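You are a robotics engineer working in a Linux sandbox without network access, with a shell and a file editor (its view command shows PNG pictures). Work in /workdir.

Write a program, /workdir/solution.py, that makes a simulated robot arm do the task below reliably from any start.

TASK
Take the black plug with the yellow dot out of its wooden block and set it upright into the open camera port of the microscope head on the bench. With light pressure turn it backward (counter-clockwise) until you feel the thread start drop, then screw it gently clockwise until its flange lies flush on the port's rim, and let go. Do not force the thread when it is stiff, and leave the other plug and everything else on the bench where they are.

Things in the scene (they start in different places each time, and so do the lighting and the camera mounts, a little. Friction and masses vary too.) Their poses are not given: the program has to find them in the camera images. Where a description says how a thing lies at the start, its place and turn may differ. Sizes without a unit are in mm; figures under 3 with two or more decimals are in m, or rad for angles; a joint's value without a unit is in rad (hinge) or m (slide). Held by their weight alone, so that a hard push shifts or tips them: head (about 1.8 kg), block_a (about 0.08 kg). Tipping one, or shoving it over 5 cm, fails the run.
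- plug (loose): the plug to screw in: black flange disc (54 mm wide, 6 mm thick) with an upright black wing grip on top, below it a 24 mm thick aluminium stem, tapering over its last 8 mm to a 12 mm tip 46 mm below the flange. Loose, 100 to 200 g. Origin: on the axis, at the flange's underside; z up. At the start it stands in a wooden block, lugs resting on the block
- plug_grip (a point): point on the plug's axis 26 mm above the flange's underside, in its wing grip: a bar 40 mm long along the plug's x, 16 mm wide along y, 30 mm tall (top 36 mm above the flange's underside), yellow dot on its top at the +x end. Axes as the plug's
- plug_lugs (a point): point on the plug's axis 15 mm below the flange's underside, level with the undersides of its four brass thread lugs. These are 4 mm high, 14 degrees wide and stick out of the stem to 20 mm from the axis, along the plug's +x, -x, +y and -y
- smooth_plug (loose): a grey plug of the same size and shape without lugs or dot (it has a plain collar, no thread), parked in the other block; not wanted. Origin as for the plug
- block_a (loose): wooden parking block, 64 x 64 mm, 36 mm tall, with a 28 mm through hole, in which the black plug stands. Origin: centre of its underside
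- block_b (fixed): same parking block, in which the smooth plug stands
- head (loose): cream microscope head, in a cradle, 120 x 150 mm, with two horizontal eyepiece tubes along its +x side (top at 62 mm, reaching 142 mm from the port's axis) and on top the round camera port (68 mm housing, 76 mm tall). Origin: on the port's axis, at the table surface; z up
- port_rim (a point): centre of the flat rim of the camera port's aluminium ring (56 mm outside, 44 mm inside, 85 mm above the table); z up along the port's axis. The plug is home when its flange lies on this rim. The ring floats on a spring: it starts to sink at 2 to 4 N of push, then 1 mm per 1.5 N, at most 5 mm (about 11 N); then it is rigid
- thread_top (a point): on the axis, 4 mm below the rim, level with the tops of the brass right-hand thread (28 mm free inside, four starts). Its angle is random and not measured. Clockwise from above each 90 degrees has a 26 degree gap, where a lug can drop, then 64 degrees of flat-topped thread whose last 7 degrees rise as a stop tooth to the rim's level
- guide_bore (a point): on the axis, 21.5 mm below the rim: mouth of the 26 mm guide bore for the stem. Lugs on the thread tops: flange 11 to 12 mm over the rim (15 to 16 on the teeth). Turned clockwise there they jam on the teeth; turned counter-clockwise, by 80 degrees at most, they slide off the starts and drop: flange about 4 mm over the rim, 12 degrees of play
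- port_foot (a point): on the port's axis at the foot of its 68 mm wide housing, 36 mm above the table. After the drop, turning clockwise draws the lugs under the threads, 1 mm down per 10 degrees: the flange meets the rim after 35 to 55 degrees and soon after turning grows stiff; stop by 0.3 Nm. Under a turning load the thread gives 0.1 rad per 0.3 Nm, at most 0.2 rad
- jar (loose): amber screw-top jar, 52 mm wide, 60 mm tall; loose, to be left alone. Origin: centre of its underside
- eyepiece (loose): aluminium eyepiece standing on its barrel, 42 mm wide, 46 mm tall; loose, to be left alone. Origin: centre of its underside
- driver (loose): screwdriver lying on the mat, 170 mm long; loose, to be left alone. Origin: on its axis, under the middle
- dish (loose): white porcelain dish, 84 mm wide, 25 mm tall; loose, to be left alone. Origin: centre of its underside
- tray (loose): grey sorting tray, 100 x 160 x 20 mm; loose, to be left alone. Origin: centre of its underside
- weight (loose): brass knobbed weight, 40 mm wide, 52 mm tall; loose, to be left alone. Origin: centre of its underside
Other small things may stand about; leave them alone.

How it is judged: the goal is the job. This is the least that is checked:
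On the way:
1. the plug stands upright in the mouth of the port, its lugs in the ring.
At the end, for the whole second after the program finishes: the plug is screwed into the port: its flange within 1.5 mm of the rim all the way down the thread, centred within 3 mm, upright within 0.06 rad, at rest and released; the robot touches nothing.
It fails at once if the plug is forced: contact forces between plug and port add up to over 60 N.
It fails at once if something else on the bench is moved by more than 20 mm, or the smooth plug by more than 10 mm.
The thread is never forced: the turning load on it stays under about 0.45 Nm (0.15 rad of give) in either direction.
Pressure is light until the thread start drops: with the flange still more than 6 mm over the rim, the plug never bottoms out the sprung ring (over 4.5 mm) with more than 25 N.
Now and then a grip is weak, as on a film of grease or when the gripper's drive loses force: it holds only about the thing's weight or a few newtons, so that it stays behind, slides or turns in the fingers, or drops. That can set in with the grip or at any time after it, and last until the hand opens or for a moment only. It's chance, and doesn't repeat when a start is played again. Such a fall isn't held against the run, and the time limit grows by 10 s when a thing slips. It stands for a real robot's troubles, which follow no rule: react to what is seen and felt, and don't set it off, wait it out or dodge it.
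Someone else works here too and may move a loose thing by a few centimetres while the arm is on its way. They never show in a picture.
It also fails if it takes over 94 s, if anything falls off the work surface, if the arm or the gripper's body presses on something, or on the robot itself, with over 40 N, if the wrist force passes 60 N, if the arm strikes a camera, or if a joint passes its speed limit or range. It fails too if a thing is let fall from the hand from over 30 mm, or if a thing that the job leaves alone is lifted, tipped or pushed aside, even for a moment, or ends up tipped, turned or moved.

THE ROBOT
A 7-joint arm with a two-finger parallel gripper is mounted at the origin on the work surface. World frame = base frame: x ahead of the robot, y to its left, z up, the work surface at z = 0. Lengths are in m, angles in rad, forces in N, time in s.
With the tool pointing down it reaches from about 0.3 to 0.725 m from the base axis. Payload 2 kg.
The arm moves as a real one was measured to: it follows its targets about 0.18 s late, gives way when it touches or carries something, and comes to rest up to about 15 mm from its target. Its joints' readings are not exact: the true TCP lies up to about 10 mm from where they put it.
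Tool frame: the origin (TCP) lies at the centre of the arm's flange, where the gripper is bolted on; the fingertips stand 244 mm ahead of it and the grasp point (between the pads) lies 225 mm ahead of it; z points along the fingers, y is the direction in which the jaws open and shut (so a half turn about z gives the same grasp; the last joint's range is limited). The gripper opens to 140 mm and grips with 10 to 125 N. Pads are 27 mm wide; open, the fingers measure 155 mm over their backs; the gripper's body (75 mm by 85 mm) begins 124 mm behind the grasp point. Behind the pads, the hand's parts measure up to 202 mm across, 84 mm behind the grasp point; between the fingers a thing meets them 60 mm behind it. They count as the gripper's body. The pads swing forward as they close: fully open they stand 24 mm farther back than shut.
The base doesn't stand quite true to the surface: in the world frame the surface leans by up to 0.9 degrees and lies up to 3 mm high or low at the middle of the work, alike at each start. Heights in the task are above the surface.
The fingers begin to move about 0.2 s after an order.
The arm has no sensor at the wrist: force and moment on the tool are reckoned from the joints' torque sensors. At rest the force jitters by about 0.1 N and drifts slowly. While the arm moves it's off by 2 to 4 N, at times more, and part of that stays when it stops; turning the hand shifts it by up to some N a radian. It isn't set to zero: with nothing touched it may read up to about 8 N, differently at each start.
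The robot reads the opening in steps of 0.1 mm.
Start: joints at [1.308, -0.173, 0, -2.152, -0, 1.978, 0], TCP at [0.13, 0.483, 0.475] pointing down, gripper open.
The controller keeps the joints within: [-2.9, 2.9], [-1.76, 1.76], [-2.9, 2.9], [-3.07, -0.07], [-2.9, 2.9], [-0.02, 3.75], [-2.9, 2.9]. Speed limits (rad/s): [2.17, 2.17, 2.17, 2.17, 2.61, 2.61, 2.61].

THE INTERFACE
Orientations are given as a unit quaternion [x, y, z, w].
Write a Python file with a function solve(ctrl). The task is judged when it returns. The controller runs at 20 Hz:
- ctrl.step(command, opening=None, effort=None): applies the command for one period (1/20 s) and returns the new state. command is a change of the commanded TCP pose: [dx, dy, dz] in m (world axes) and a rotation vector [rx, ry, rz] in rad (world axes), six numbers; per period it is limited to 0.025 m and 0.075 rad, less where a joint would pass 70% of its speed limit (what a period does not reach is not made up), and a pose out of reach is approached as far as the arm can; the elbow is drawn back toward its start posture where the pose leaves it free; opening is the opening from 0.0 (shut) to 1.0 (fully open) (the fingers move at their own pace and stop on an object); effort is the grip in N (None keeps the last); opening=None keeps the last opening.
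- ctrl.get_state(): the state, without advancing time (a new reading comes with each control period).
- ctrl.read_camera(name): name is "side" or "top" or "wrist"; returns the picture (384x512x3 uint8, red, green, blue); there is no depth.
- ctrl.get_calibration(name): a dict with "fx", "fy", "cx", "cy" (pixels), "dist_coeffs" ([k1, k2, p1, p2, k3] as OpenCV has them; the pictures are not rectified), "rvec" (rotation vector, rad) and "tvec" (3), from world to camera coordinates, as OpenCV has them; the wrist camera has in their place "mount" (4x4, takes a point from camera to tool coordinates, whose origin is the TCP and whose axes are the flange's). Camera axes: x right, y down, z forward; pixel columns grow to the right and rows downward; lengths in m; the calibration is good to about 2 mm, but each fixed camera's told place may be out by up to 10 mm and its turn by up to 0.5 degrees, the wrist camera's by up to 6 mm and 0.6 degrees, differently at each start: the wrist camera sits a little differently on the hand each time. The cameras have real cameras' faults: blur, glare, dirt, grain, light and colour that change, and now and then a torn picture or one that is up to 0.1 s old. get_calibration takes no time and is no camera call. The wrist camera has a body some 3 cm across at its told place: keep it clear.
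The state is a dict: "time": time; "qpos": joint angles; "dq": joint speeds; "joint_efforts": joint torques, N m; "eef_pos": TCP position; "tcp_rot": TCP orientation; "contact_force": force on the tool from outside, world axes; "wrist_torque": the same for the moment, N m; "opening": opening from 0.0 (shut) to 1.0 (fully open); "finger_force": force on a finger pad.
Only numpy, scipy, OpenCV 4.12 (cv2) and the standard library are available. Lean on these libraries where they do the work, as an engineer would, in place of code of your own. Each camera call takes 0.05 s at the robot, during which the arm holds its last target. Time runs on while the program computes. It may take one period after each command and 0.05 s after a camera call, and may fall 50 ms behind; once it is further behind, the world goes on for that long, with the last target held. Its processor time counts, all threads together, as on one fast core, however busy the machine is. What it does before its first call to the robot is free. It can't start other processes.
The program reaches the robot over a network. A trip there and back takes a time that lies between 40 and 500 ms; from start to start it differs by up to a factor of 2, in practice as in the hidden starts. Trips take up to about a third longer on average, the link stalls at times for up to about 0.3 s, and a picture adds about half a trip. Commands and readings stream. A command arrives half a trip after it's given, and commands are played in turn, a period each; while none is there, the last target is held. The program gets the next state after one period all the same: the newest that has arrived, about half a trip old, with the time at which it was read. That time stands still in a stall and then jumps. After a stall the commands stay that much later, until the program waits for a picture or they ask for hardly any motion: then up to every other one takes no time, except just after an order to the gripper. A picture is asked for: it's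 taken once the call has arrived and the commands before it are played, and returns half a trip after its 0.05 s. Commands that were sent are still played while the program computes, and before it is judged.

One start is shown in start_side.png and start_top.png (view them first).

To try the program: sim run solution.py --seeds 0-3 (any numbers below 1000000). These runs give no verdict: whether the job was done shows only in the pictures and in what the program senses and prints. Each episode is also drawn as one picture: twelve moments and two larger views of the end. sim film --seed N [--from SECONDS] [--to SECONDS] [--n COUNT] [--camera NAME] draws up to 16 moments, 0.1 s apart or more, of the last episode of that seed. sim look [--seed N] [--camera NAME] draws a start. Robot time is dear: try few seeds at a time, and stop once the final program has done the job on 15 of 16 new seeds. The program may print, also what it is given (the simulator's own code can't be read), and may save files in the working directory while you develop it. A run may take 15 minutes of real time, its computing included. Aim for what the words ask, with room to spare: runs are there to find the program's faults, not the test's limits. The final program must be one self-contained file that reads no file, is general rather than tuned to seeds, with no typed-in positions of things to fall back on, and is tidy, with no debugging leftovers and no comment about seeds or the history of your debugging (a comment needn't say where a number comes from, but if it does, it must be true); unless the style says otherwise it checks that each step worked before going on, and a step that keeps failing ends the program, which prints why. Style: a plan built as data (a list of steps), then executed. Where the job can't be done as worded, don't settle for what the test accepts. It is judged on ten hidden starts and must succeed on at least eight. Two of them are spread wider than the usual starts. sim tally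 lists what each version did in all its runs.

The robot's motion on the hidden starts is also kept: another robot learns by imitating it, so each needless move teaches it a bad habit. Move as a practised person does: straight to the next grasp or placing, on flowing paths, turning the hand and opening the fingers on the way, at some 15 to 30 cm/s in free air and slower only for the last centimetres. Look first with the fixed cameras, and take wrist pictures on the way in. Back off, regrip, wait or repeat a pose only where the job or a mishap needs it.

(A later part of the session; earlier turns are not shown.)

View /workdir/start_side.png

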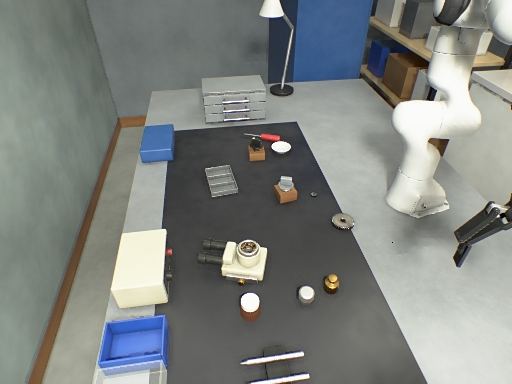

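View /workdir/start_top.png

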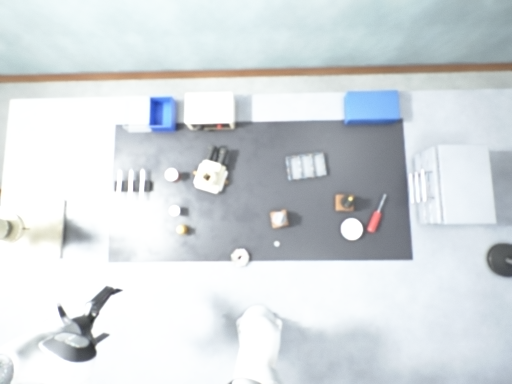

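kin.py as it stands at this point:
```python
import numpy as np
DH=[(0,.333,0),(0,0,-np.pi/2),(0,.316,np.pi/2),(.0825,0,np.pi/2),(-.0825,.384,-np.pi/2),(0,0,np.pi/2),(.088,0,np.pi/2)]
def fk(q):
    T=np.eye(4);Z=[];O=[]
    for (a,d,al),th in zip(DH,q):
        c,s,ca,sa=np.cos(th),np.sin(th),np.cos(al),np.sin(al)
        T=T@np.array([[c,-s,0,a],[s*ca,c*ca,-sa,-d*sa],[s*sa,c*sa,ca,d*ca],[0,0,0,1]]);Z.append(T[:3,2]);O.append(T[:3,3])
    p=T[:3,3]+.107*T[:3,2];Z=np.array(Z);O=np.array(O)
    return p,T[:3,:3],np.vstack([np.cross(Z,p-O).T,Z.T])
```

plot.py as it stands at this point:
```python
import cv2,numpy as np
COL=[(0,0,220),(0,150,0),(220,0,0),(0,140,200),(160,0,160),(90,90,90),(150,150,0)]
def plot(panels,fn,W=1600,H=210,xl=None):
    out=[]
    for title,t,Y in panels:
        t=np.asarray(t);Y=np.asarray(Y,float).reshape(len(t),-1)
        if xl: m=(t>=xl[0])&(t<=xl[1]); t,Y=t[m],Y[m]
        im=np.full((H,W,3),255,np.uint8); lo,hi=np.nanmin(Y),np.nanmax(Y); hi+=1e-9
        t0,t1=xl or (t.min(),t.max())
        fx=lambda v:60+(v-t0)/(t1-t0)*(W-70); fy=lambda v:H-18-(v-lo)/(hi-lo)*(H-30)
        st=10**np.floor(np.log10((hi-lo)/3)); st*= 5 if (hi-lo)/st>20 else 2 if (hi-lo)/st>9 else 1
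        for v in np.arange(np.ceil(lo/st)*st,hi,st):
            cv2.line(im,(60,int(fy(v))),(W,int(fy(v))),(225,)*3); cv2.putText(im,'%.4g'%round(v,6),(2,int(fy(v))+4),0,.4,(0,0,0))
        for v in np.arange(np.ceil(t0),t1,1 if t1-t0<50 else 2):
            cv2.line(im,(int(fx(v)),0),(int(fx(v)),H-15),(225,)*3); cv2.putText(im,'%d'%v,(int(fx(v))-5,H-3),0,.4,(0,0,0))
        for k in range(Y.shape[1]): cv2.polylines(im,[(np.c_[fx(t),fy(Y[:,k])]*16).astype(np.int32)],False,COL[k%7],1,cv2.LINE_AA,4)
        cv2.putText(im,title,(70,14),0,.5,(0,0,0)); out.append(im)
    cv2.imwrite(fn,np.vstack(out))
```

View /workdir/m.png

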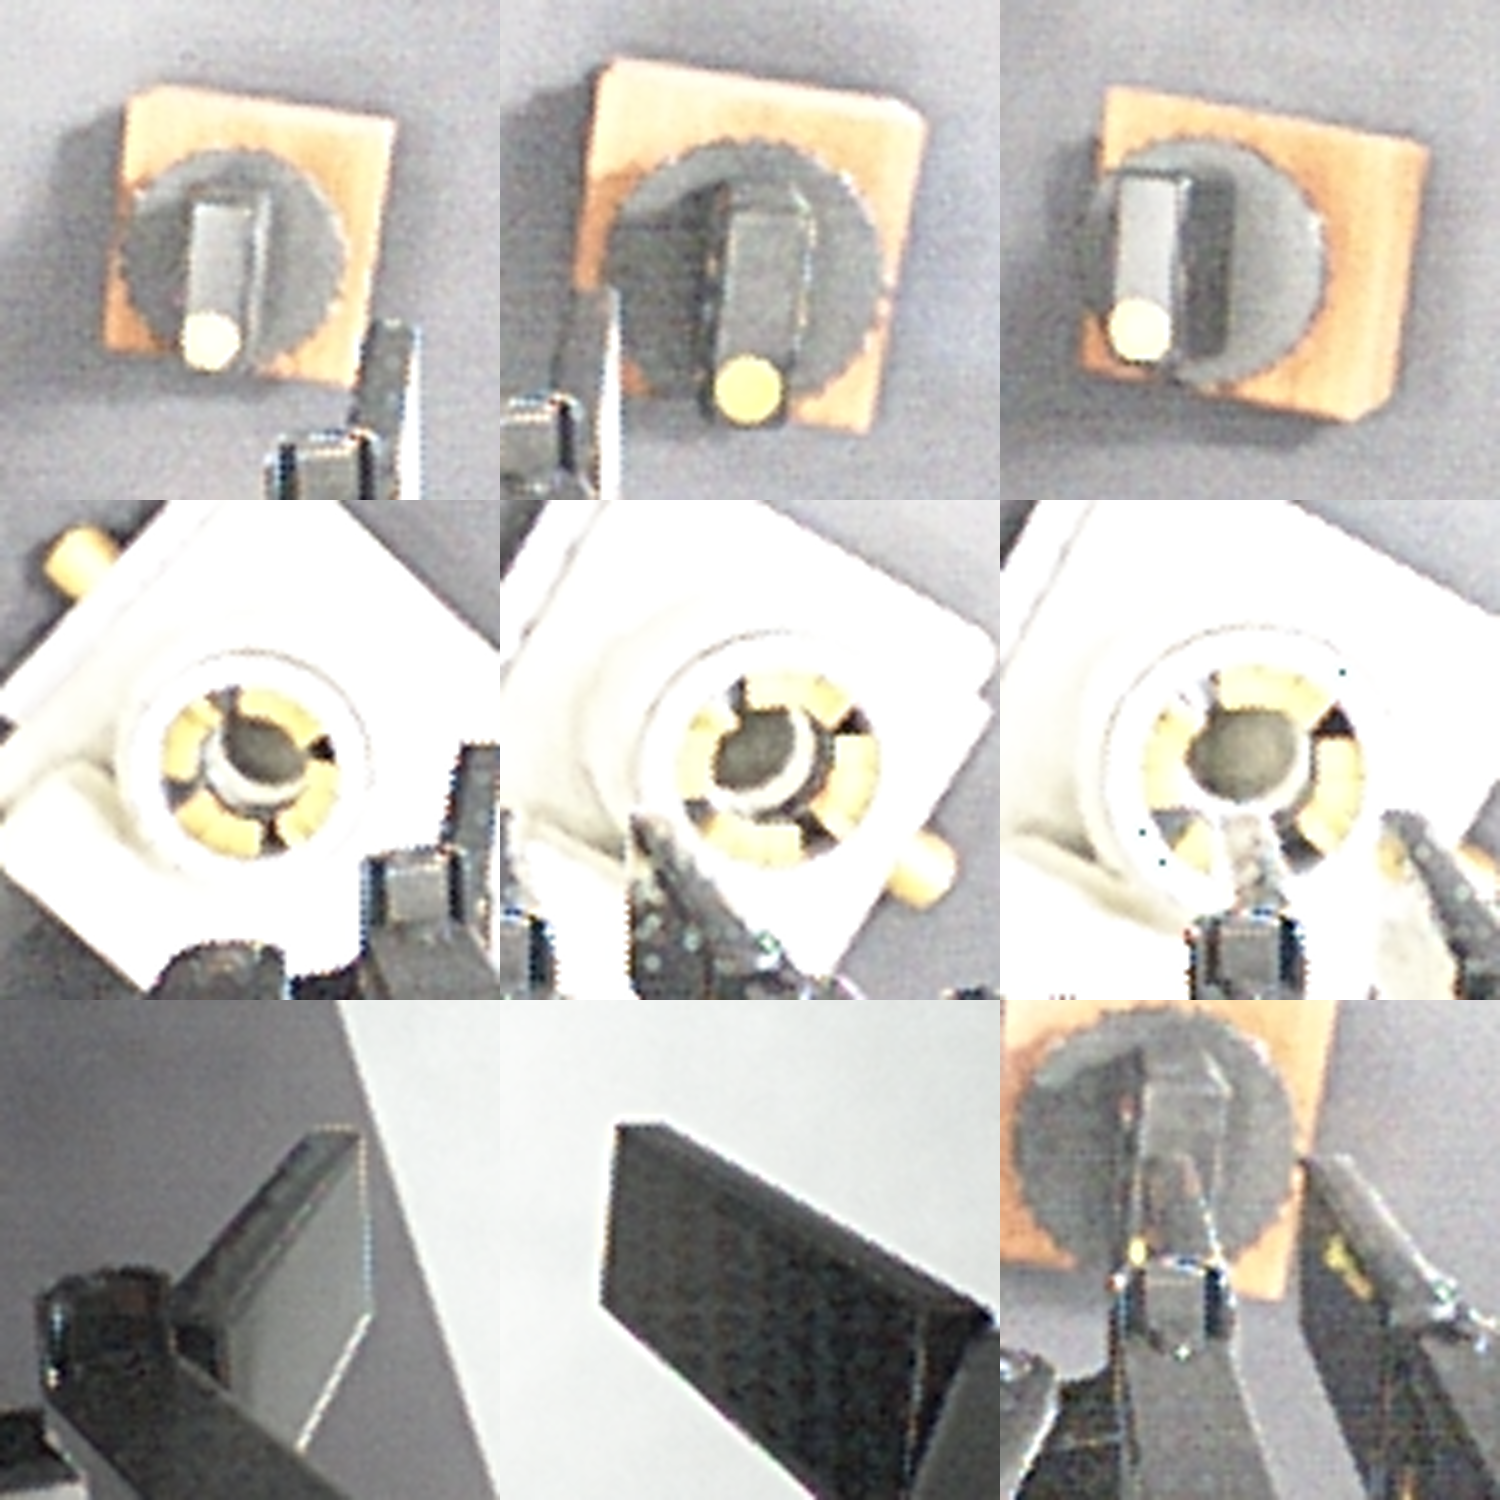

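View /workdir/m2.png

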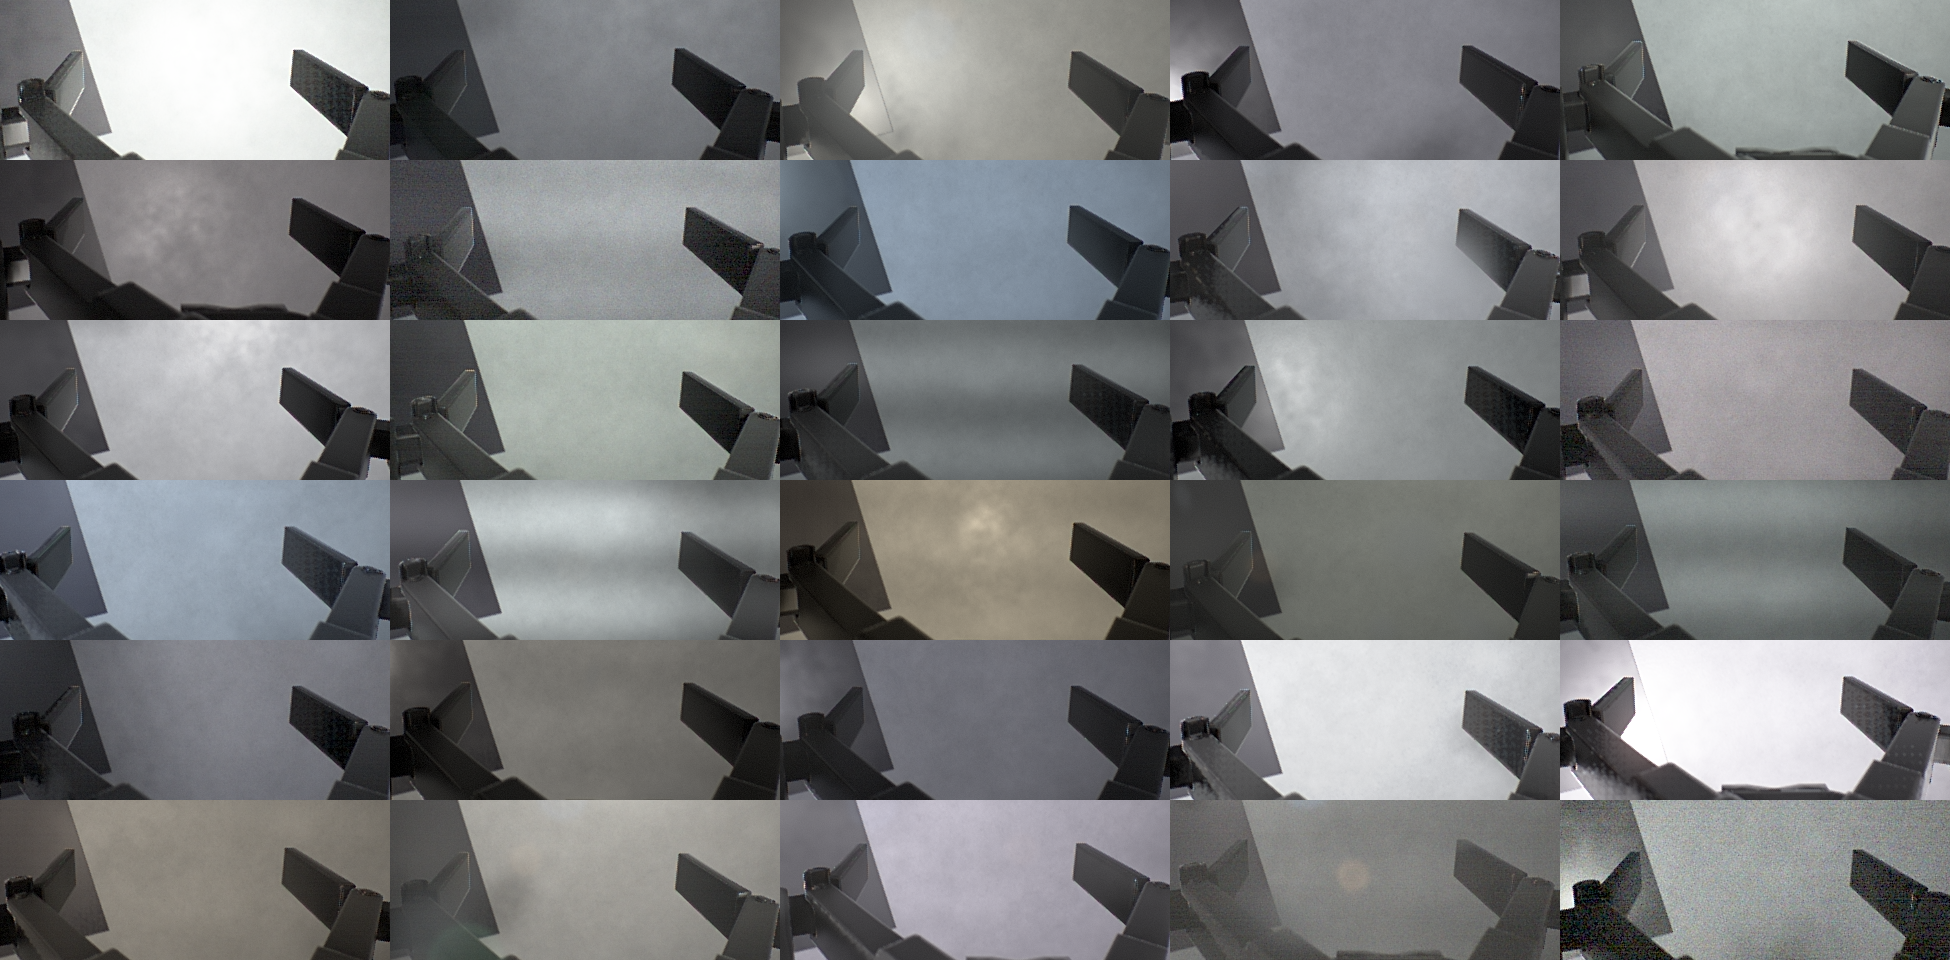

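```bash
cd /workdir; cat > armsim.py <<'E'
import numpy as np
from kin import fk
from scipy.spatial.transform import Rotation as Ro
KQ=np.array([40,30,50,25,35,25,10.]);KX=np.array([400]*3+[15.]*3)
DQ=np.array([4,6,5,5,3,2,1.]);DX=np.array([37]*3+[2.]*3)
FR=np.array([.87,1.1,.62,1.15,.97,.47,.52]);Q0=np.array([1.308,-.173,0,-2.152,0,1.978,0])
MI=np.array([1.2,1.8,1.2,1.0,.15,.15,.08])
class Sim:
    def __init__(s,delay=1,fs=1,null=.02,load=0,back=0):
        s.q=Q0.copy();s.qd=Q0.copy();s.dq=np.zeros(7);s.t=0;p,R,_=fk(Q0);s.P=p;s.R=Ro.from_matrix(R);s.buf=[Q0.copy()]*delay;s.f=FR*fs;s.null=null;s.load=load;s.out=[s.st()]*back
    def st(s):
        p,R,_=fk(s.q);return dict(time=s.t,qpos=s.q.copy(),dq=s.dq.copy(),eef_pos=p,tcp_rot=Ro.from_matrix(R).as_quat(),contact_force=np.zeros(3),wrist_torque=np.zeros(3),opening=1,finger_force=0)
    def get_state(s): return s.st()
    def step(s,c,opening=None,effort=None):
        s.P=s.P+c[:3];s.R=Ro.from_rotvec(c[3:])*s.R
        for k in range(2):
            p,R,J=fk(s.qd);Ji=np.linalg.pinv(J);s.qd=s.qd+Ji@np.r_[s.P-p,(s.R*Ro.from_matrix(R).inv()).as_rotvec()]
            if k==0:s.qd+=(np.eye(7)-Ji@J)@(Q0-s.qd)*s.null
        s.buf.append(s.qd.copy());qd=s.buf.pop(0);J=fk(s.q)[2]
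        K=np.diag(KQ)+J.T@(KX[:,None]*J);D=np.diag(DQ)+J.T@(DX[:,None]*J);h=.005;A=np.diag(MI)/h+D
        for _ in range(10):
            b=K@(qd-s.q)+MI*s.dq/h-J[2]*s.load;v=s.dq.copy()
            for it in range(4):
                for j in range(7):
                    r=b[j]-A[j]@v+A[j,j]*v[j];v[j]=np.sign(r)*max(abs(r)-s.f[j],0)/A[j,j]
            s.dq=v;s.q=s.q+h*v
        s.t+=.05;s.out.append(s.st());return s.out.pop(0)
if __name__=='__main__':
    import pickle;from plot import plot
    cal,log,pics=pickle.load(open('data/p1.pkl','rb'));S=Sim(delay=0);o=[];P=S.P;R=S.R;pk={p[0] for p in pics}
    for i,(p,q,s) in enumerate(log):
        q=Ro.from_quat(q);o.append(S.step(np.r_[p-P,(q*R.inv()).as_rotvec()]));P,R=p,q
    g=lambda k:np.array([l[2][k] for l in log]);h=lambda k:np.array([l[k] for l in o]);t=g('time');P=np.array([l[0] for l in log])
    Q=Ro.from_quat([l[1] for l in log]);f=lambda r:np.clip(np.degrees((Ro.from_quat(r)*Q.inv()).as_rotvec()),-3,3)
    plot([('e%d'%k,t,np.clip(np.c_[g('eef_pos')[:,k]-P[:,k],h('eef_pos')[:,k]-P[:,k]]*1e3,-25,25)) for k in range(3)]+[('r%d'%k,t,np.c_[f(g('tcp_rot'))[:,k],f(h('tcp_rot'))[:,k]]) for k in range(3)]+[('q3',t,np.c_[g('qpos')[:,2],h('qpos')[:,2]])],'p.png',H=170)
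E
python3 armsim.py
```

View /workdir/p.png

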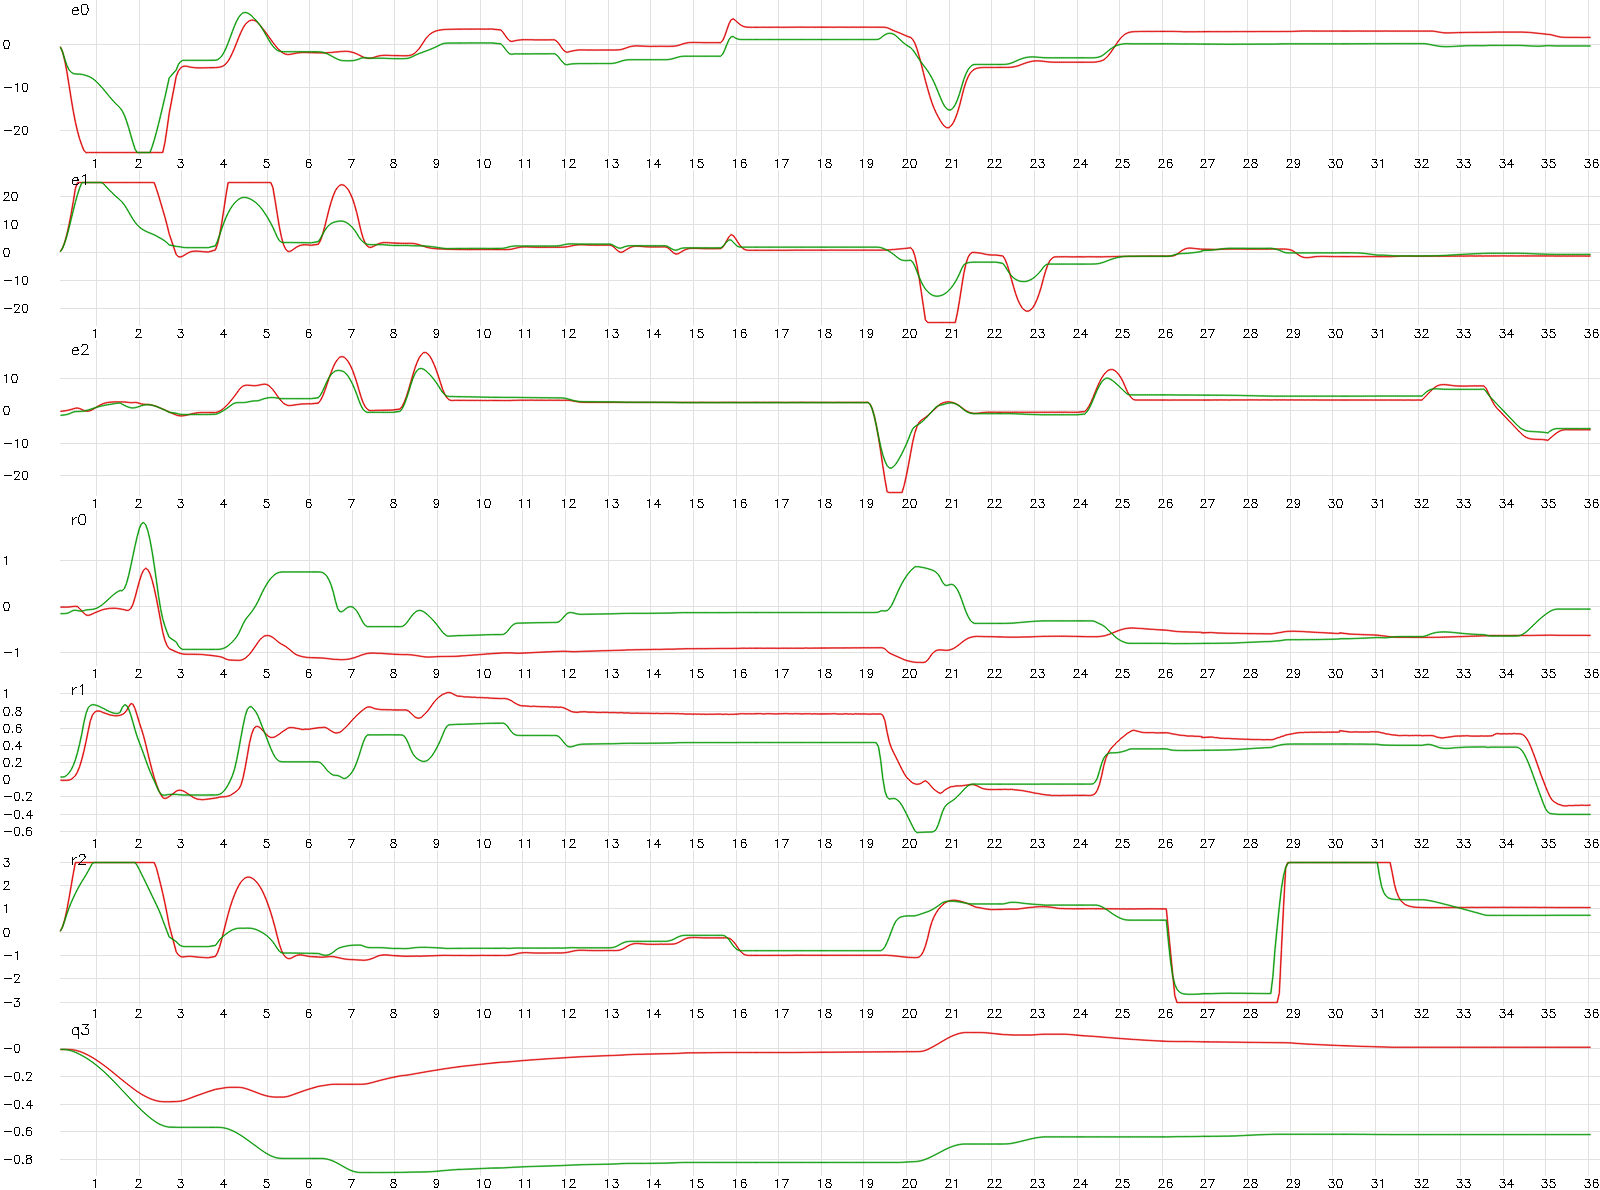

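```bash
cd /workdir; sed -i 's/if k==0:s.qd+=(np.eye(7)-Ji@J)@(Q0-s.qd)\*s.null/if k==0:s.qd+=(np.eye(7)-Ji@J)[:,2]*(-s.qd[2])*s.null/; s/null=.02/null=.05/' armsim.py
mkdir -p src; cat > src/1_arm.py <<'E'
# ---------------------------------------------------------------- arm

PERIOD = 0.05
GRASP_REACH = 0.225                       # flange to grasp point
DOWN = Rotation.from_euler("x", np.pi)
LINKS = [(0, 0.333, 0), (0, 0, -90), (0, 0.316, 90), (0.0825, 0, 90),   # modified DH: a, d, alpha
         (-0.0825, 0.384, -90), (0, 0, 90), (0.088, 0, 90)]
JOINT_STIFFNESS = np.diag([40.0, 30, 50, 25, 35, 25, 10])
TOOL_STIFFNESS = np.diag([400.0, 400, 400, 15, 15, 15])
JOINT_FRICTION = np.array([0, 1.1, 0, 1.15, 0.97, 0.47, 0.52])  # joints 1 and 3 are left to the trim


def jacobian(q):
    frame, axes, origins = np.eye(4), [], []
    for (a, d, alpha), angle in zip(LINKS, q):
        c, s = np.cos(angle), np.sin(angle)
        ca, sa = np.cos(np.radians(alpha)), np.sin(np.radians(alpha))
        frame = frame @ [[c, -s, 0, a], [s * ca, c * ca, -sa, -d * sa],
                         [s * sa, c * sa, ca, d * ca], [0, 0, 0, 1]]
        axes.append(frame[:3, 2])
        origins.append(frame[:3, 3])
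    flange = origins[-1] + 0.107 * axes[-1]
    return np.vstack([np.cross(axes, flange - np.array(origins)).T, np.transpose(axes)])


def upright(yaw):
    return Rotation.from_euler("z", yaw) * DOWN


def hand_pose(state):
    """Measured (x, y, z, yaw) of the grasp point."""
    turn = Rotation.from_quat(state["tcp_rot"]).as_matrix()
    return np.r_[state["eef_pos"] + GRASP_REACH * turn[:, 2], np.arctan2(turn[1, 0], turn[0, 0])]


def stroke(shift, seconds, ramp):
    """Per-period shares of a move that speeds up smoothly, cruises and slows down."""
    t = (np.arange(max(round(seconds / PERIOD), 1)) + 0.5) * PERIOD
    speed = np.sin(np.pi / 2 * np.minimum(np.minimum(t, t[::-1]) / ramp, 1)) ** 2
    return np.outer(speed / speed.sum(), shift)


class Arm:
    """Keeps the hand upright and leads its grasp point along a reference (x, y, z, yaw).

    Moves are queued as per-period shifts that add up, so overlapping ones blend into a curve.
    The soft, sticky joints are helped by a friction feed-forward and, in free air, a slow trim.
    """

    def __init__(self, ctrl):
        self.ctrl = ctrl
        self.state = ctrl.get_state()
        self.sent = (self.state["eef_pos"], Rotation.from_quat(self.state["tcp_rot"]))
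        self.ref = hand_pose(self.state)
        self.recent = deque([self.ref] * 8, maxlen=8)
        self.queue = np.zeros((0, 4))
        self.lean = np.zeros(7)               # share of each joint's friction being supplied
        self.trim = np.zeros(3)
        self.free = True
        self.opening = self.effort = None
        self.wrenches = []

    @property
    def pose(self):
        pose = hand_pose(self.state)
        pose[3] = self.ref[3] + wrap(pose[3] - self.ref[3])
        return pose

    @property
    def goal(self):
        return self.ref + self.queue.sum(axis=0)

    def add(self, shift, seconds, delay=0.0, ramp=0.6):
        shares = stroke(shift, seconds, ramp)
        first = max(round(delay / PERIOD), 0)
        missing = max(first + len(shares) - len(self.queue), 0)
        self.queue = np.pad(self.queue, ((0, missing), (0, 0)))
        self.queue[first:first + len(shares)] += shares

    def halt(self):
        self.queue = np.zeros((0, 4))

    def tick(self, shift=0.0):
        """Advance the reference by one period and send the command."""
        before = self.ref
        self.ref = before + shift + self.queue[:1].sum(axis=0)
        self.queue = self.queue[1:]
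        self.recent.append(self.ref)

        jac = jacobian(self.state["qpos"])
        inverse = np.linalg.pinv(jac)
        moved = self.ref - before
        self.lean += np.clip(inverse @ np.r_[moved[:3], 0, 0, moved[3]] / P['w'], -P['rate'], P['rate'])
        if self.free:
            error = self.path_error()
            turn = Rotation.from_quat(self.state["tcp_rot"])
            tilt = (upright(self.pose[3] + error[3]) * turn.inv()).as_rotvec()
            at_flange = error[:3] - np.cross(tilt, [0, 0, -GRASP_REACH])
            self.lean += np.clip(P['kl'] * inverse @ np.r_[at_flange, tilt], -0.2, 0.2)
            self.trim = np.clip(self.trim + P['ki'] * np.clip(error[:3], -P['ec'], P['ec']), -0.012, 0.012)
        self.lean = np.clip(self.lean, -1, 1)
        stiffness = JOINT_STIFFNESS + jac.T @ TOOL_STIFFNESS @ jac
        offset = jac @ np.linalg.solve(stiffness, self.lean * JOINT_FRICTION)

        place = self.ref[:3] + [0, 0, GRASP_REACH] + self.trim + offset[:3]
        turn = Rotation.from_rotvec(offset[3:]) * upright(self.ref[3])
        command = np.r_[place - self.sent[0], (turn * self.sent[1].inv()).as_rotvec()]
        command /= max(1, np.linalg.norm(command[:3]) / 0.022, np.linalg.norm(command[3:]) / 0.065)
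        self.sent = (self.sent[0] + command[:3], Rotation.from_rotvec(command[3:]) * self.sent[1])
        self.state = self.ctrl.step(command, opening=self.opening, effort=self.effort)
        turn = Rotation.from_quat(self.state["tcp_rot"]).inv()
        self.wrenches.append(np.r_[turn.apply(self.state["contact_force"]),
                                   turn.apply(self.state["wrist_torque"])])

    def path_error(self):
        """From the hand to the nearest recent reference, so that plain lag counts as no error."""
        path = np.array(self.recent)[:-2]
        knots = np.arange(len(path))
        fine = np.linspace(0, knots[-1], 41)
        gaps = np.column_stack([np.interp(fine, knots, axis) for axis in path.T]) - self.pose
        return gaps[np.argmin(np.linalg.norm(gaps * [1, 1, 1, 0.05], axis=1))]

    def play(self, until=0.0):
        """Play the queue until only so many seconds of it are left."""
        while len(self.queue) * PERIOD > until:
            self.tick()
E
cat > tune.py <<'E'
import numpy as np,itertools,sys
from collections import deque
from scipy.spatial.transform import Rotation
from armsim import Sim
from plot import plot
def wrap(a): return (a+np.pi)%(2*np.pi)-np.pi
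P=dict(w=.003,rate=.5,kl=15,ki=.08,ec=.004)
exec(open('src/1_arm.py').read())
def run(plug,port,delay,fs,show=False):
    S=Sim(delay=delay,fs=fs);A=Arm(S);L=[];t0=A.tick
    def tk(*a): t0(*a);L.append(np.r_[A.ref,A.pose,A.trim,A.lean])
    A.tick=tk
    h=np.r_[plug[:2],.15,plug[2]];d=h-A.ref;A.add(d*[1,1,0,1],3.3);A.add(d*[0,0,1,0],1.6,2.0);A.play()
    for _ in range(4):A.tick()
    A.add([.004,-.003,0,.05],.6,ramp=.3);A.add([0,0,-.075,0],1.7,ramp=.7);i0=len(L)+20;A.play()
    for _ in range(5):A.tick()
    e1=np.abs(np.array(L)[i0:,4:6]-A.ref[:2]).max(0);A.free=False
    for _ in range(10):A.tick()
    S.load=1.5;i0=len(L);xy=A.pose[:2];A.free=True
    A.add([0,0,.115,0],1.5,ramp=.7);d=np.r_[port,0,0]-A.ref;A.add(d*[1,1,0,0],1.8,1.1);A.play()
    X=np.array(L)[i0:];m=X[:,6]<.075+.033;e2=np.abs(X[m,4:6]-xy).max(0)
    for _ in range(4):A.tick()
    A.add([.003,.003,0,0],.5,ramp=.25);A.add([0,0,-.075,0],2.2,ramp=.7);i0=len(L)+18;A.play()
    e3=np.abs(np.array(L)[i0:,4:6]-A.ref[:2]).max(0)
    for _ in range(30):A.tick()
    X=np.array(L);t=np.arange(len(X))*.05
    if show: plot([('z',t,X[:,[2,6]]),('e',t,np.clip((X[:,4:7]-X[:,:3])*1e3,-8,8)),('trim',t,X[:,8:11]*1e3),('lean',t,X[:,11:][:,[1,3,4,5,6]])],'p.png')
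    return np.r_[e1,e2,e3]*1e3
cases=[((.5,-.19,0),(.55,.02),2,1),((.63,-.23,.5),(.45,.2),3,1.15),((.42,-.35,-.5),(.66,.15),3,.85),((.55,0,.3),(.6,.25),4,1)]
if __name__=='__main__':
    np.set_printoptions(precision=1,suppress=True)
    for v in [{},dict(kl=0),dict(kl=30),dict(kl=8),dict(ki=.14),dict(ki=.04),dict(w=.0015),dict(w=.006),dict(rate=.3),dict(rate=1)]:
        P.update(dict(w=.003,rate=.5,kl=15,ki=.08,ec=.004));P.update(v);r=np.array([run(*c) for c in cases]);print(v,r.mean(0),r.max(0))
    P.update(dict(w=.003,rate=.5,kl=15,ki=.08,ec=.004));run(*cases[0],True)
E
OMP_NUM_THREADS=1 python3 tune.py
```

View /workdir/p.png

```text
{} [2.4 2.3 2.8 3.1 3.6 1.2] [2.7 5.8 4.7 4.8 6.2 1.9]
{'kl': 0} [3.9 2.4 2.3 4.3 4.6 2.2] [4.3 4.5 2.9 7.3 8.6 4.9]
{'kl': 30} [2.4 2.2 2.9 2.9 3.5 1.6] [3.1 5.7 5.2 5.  6.5 3.1]
{'kl': 8} [2.8 2.  2.6 3.  4.  1.8] [3.  4.9 4.5 4.5 7.3 4.3]
{'ki': 0.14} [2.8 2.3 3.9 3.9 5.2 1.6] [3.9 4.5 5.5 5.7 5.8 2.7]
{'ki': 0.04} [1.7 2.6 1.9 2.4 2.8 2.1] [3.8 7.3 2.5 4.2 5.5 3. ]
{'w': 0.0015} [2.9 2.2 2.4 2.9 3.7 2.2] [3.  5.6 4.8 4.8 7.7 5.3]
{'w': 0.006} [1.9 2.1 3.1 2.8 3.4 1.2] [2.2 5.  4.6 4.4 5.1 1.8]
{'rate': 0.3} [2.2 2.6 2.6 3.5 3.3 1.2] [2.7 6.  5.1 6.7 5.2 1.8]
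{'rate': 1} [2.5 2.3 3.  2.8 3.6 1.2] [2.7 6.  4.  3.7 6.2 1.8]
```

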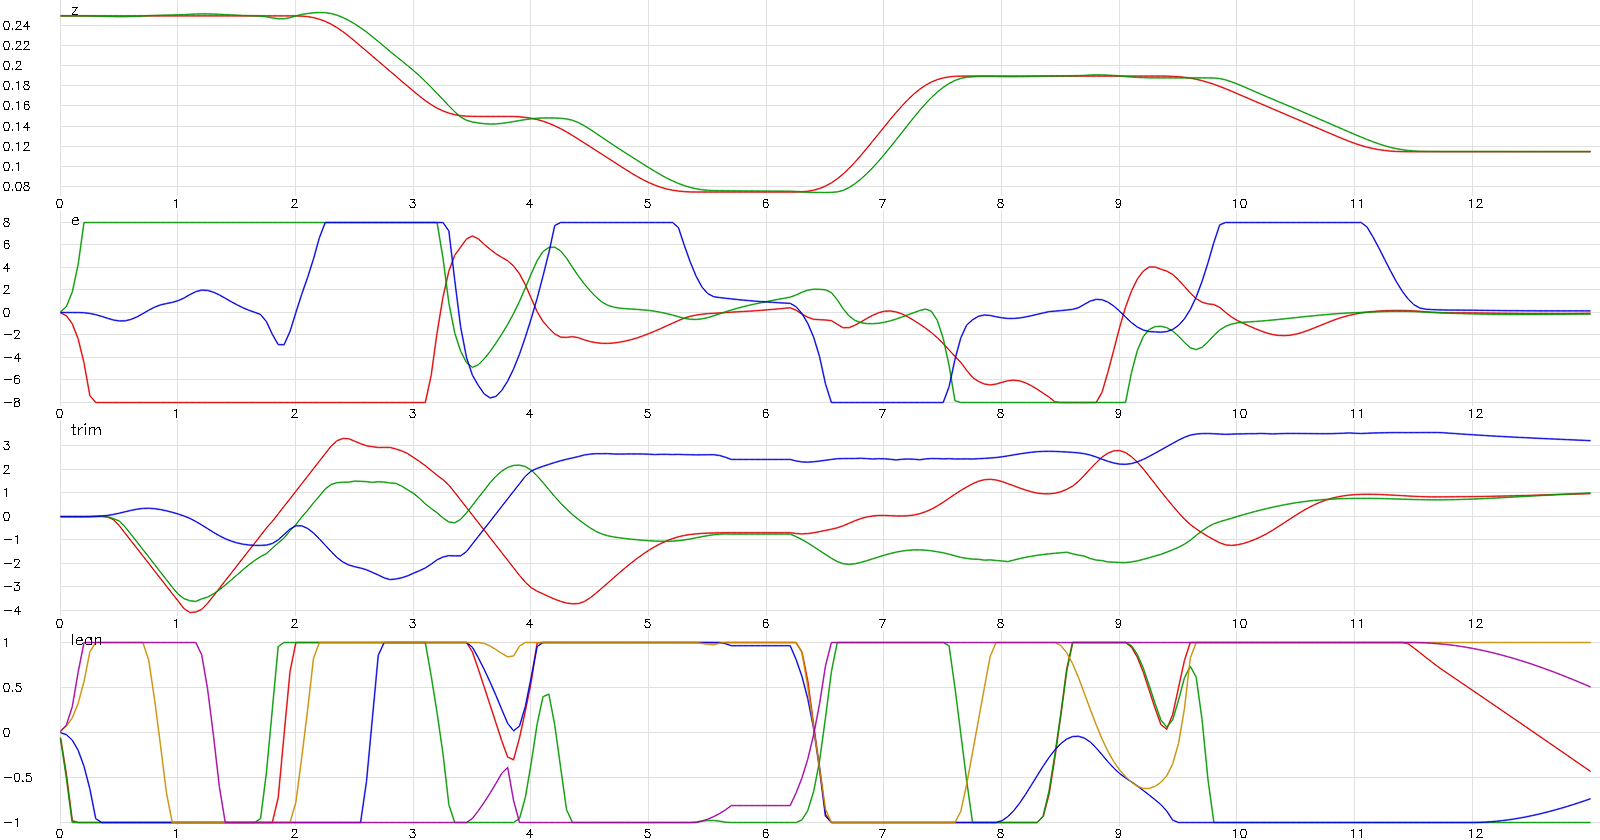

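```bash
cd /workdir; python3 - <<'E'
s=open('src/1_arm.py').read()
s=s.replace("""            self.trim = np.clip(self.trim + P['ki'] * np.clip(error[:3], -P['ec'], P['ec']), -0.012, 0.012)
""","""            if np.linalg.norm((self.ref - self.recent[0])[:2]) < P['g']:
                self.trim = np.clip(self.trim + P['ki'] * np.clip(error[:3], -P['ec'], P['ec']), -0.012, 0.012)
""")
open('src/1_arm.py','w').write(s)
s=open('tune.py').read()
s=s.replace("ec=.004)","ec=.003,g=.002)").replace("w=.003","w=.005").replace("A.add(d*[1,1,0,1],3.3)","A.add(d*[1,1,0,1],3.6,ramp=.9)").replace("1.6,2.0)","2,1.8,ramp=1)").replace("1.8,1.1)","2.1,1.1,ramp=.9)")
s=s.replace("dict(w=.0015),dict(w=.006),dict(rate=.3),dict(rate=1)","dict(w=.0025),dict(w=.01),dict(g=.01),dict(ec=.006)")
open('tune.py','w').write(s)
E
OMP_NUM_THREADS=1 python3 tune.py
```

```text
{} [1.8 2.8 3.1 2.8 1.5 1.8] [2.5 6.7 4.  3.9 2.3 2.6]
{'kl': 0} [3.  3.7 1.7 4.1 2.9 2.8] [3.6 6.9 3.  6.2 6.  5.7]
{'kl': 30} [1.6 2.7 3.  2.9 1.4 2. ] [2.3 6.5 4.1 3.9 2.4 3.6]
{'kl': 8} [2.3 3.2 2.9 2.7 1.9 1.9] [3.2 7.4 4.5 4.5 2.8 3.1]
{'ki': 0.14} [2.8 3.6 4.4 3.3 2.4 1.6] [4.1 7.2 6.3 4.9 2.9 2.6]
{'ki': 0.04} [1.1 2.5 2.2 2.4 1.2 2.1] [2.3 6.4 3.3 3.5 2.  2.8]
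{'w': 0.0025} [2.1 3.  2.8 2.7 1.6 1.7] [3.  7.7 4.7 4.9 2.9 2.6]
{'w': 0.01} [1.4 2.4 2.8 2.1 1.8 2.2] [2.5 4.8 4.5 3.  2.5 3.3]
{'g': 0.01} [2.1 2.3 3.3 2.5 2.6 1.4] [2.8 6.6 4.4 3.4 3.4 2.4]
{'ec': 0.006} [2.6 3.2 3.5 2.9 1.8 1.8] [3.2 6.6 5.3 3.9 3.  2.6]
```

```bash
cd /workdir; OMP_NUM_THREADS=1 python3 -c "
from tune import *
import cv2
P.update(w=.007,ki=.06)
o=[]
for c in cases[1:]: print(run(*c,True)); o.append(cv2.imread('p.png')[210:])
cv2.imwrite('p.png',np.vstack(o))"
```

View /workdir/p.png

```text
[2.29194651 5.53569156 2.7050393  2.43380774 1.58007813 1.56685776]
[0.41015939 1.63178711 3.55391081 3.71523247 1.71541432 2.54003753]
[1.87946005 0.86387942 2.27158695 1.73945155 1.08471041 2.48734803]
```

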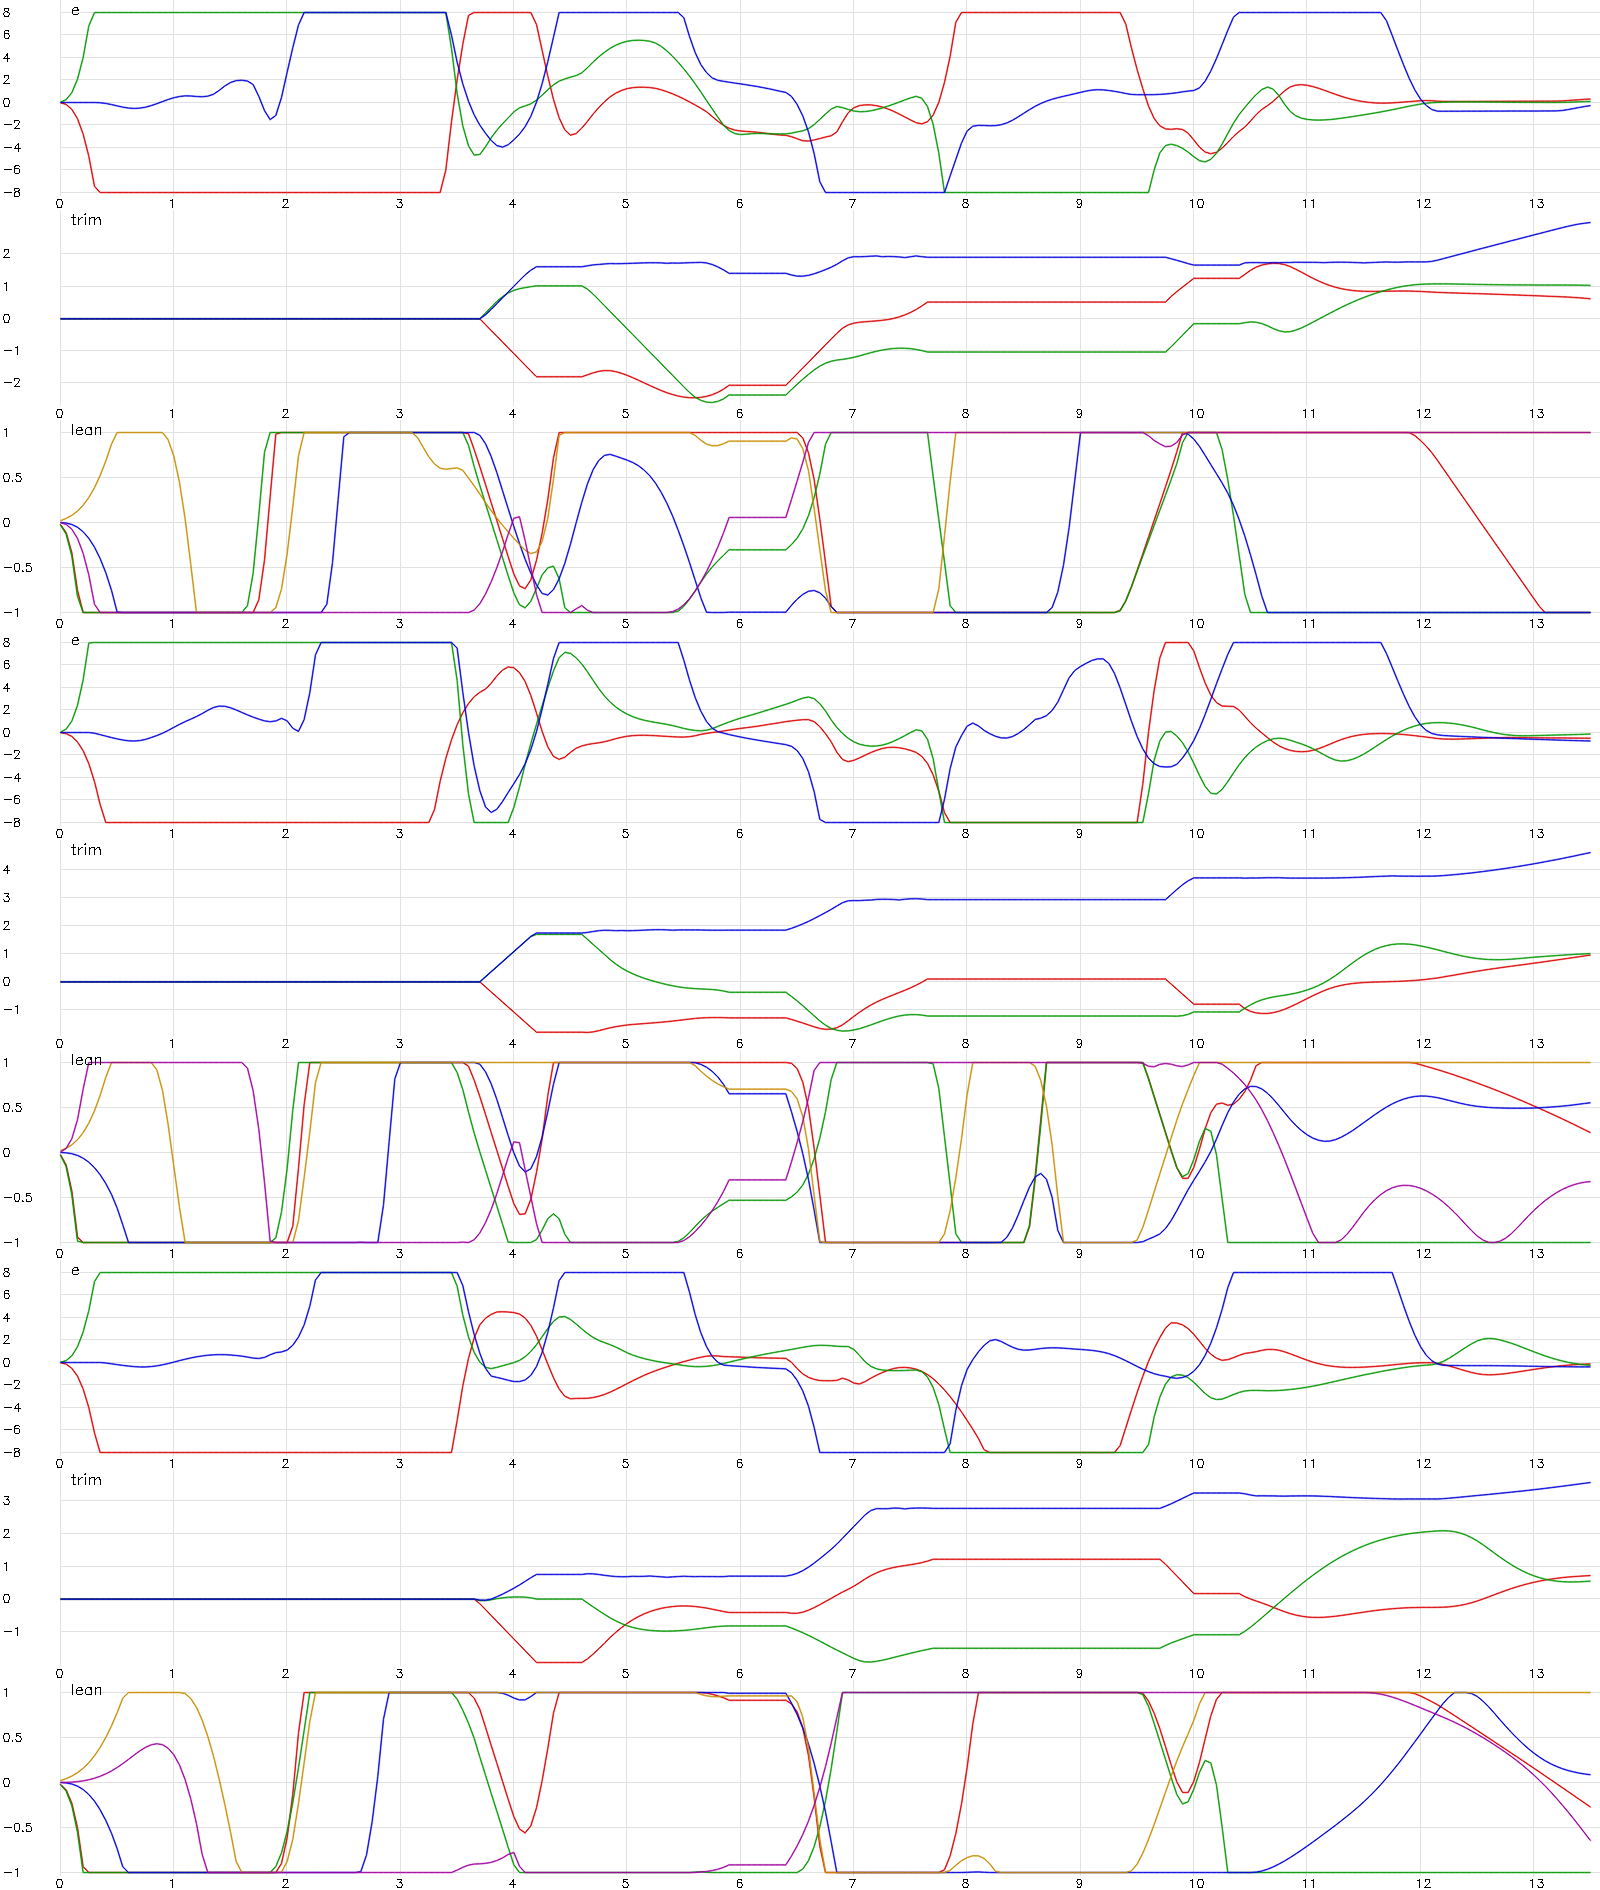

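```bash
cd /workdir; python3 - <<'E'
s=open('src/1_arm.py').read()
s=s.replace("""        self.lean += np.clip(inverse @ np.r_[moved[:3], 0, 0, moved[3]] / P['w'], -P['rate'], P['rate'])
""","""        elbow = (np.eye(7) - inverse @ jac)[:, 2]
        travel = inverse @ np.r_[moved[:3], 0, 0, moved[3]] - P['nl'] * self.state["qpos"][2] * elbow
        self.lean += np.clip(travel / P['w'], -P['rate'], P['rate'])
""")
s=s.replace("self.lean * JOINT_FRICTION","self.lean * JOINT_FRICTION * P['fs']").replace("[0, 1.1, 0, 1.15","[0.87, 1.1, 0.62, 1.15").replace("  # joints 1 and 3 are left to the trim","")
open('src/1_arm.py','w').write(s)
s=open('tune.py').read()
s=s[:s.index("if __name__")]+'''
cases+=[((.46,-.05,.4),(.45,.18),2,1),((.6,-.3,-.3),(.55,.05),3,1)]
B=dict(w=.004,rate=.5,kl=15,ki=.06,ec=.003,g=.002,nl=.05,fs=1)
def job(v):
    P.update(B);P.update(v);r=np.array([run(*c) for c in cases]);return '%s %s %s'%(v,r.mean(0).round(1),r.max(0).round(1))
if __name__=='__main__':
    from multiprocessing import Pool
    print('\\n'.join(Pool(4).map(job,[{},dict(nl=0),dict(kl=0),dict(kl=30),dict(kl=8),dict(ki=.1),dict(ki=.03),dict(w=.002),dict(w=.008),dict(fs=.8),dict(fs=np.array([0,1,0,1,1,1,1])),dict(fs=np.array([.5,.9,.5,.9,.9,.9,.9]))])))
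'''
open('tune.py','w').write(s)
E
OMP_NUM_THREADS=1 python3 tune.py
```

```text
{} [1.1 1.1 1.3 1.1 1.1 0.6] [1.7 1.5 2.2 1.6 1.5 1.1]
{'nl': 0} [1.9 3.4 2.8 2.5 1.1 1.2] [3.4 7.6 3.9 3.6 2.2 3.3]
{'kl': 0} [2.5 1.7 1.8 1.  1.8 0.9] [2.9 2.4 2.5 1.7 4.1 1.4]
{'kl': 30} [1.1 1.1 1.5 0.8 1.  0.7] [1.6 1.3 2.1 1.3 1.5 0.9]
{'kl': 8} [1.2 1.2 1.3 1.2 1.3 0.7] [2.1 1.6 2.2 2.1 2.  0.9]
{'ki': 0.1} [1.5 1.6 1.3 1.4 1.6 0.8] [2.8 2.1 2.1 2.6 2.  1.4]
{'ki': 0.03} [0.6 0.8 1.3 1.1 0.9 0.5] [1.  1.1 2.2 1.5 1.3 0.9]
{'w': 0.002} [1.  1.  1.3 0.9 1.1 0.6] [1.5 1.4 1.9 1.3 1.9 0.9]
{'w': 0.008} [0.9 1.2 1.6 1.5 1.3 1. ] [1.8 1.7 2.7 1.9 2.4 1.5]
{'fs': 0.8} [1.1 1.3 1.4 0.7 0.8 0.8] [1.7 2.5 2.1 1.1 1.9 1.2]
{'fs': array([0, 1, 0, 1, 1, 1, 1])} [1.1 1.2 1.4 1.1 1.3 1. ] [1.7 1.6 2.2 1.6 1.8 2.2]
{'fs': array([0.5, 0.9, 0.5, 0.9, 0.9, 0.9, 0.9])} [1.1 1.2 1.4 0.9 1.  0.8] [1.9 1.9 2.1 1.4 1.7 1.2]
```

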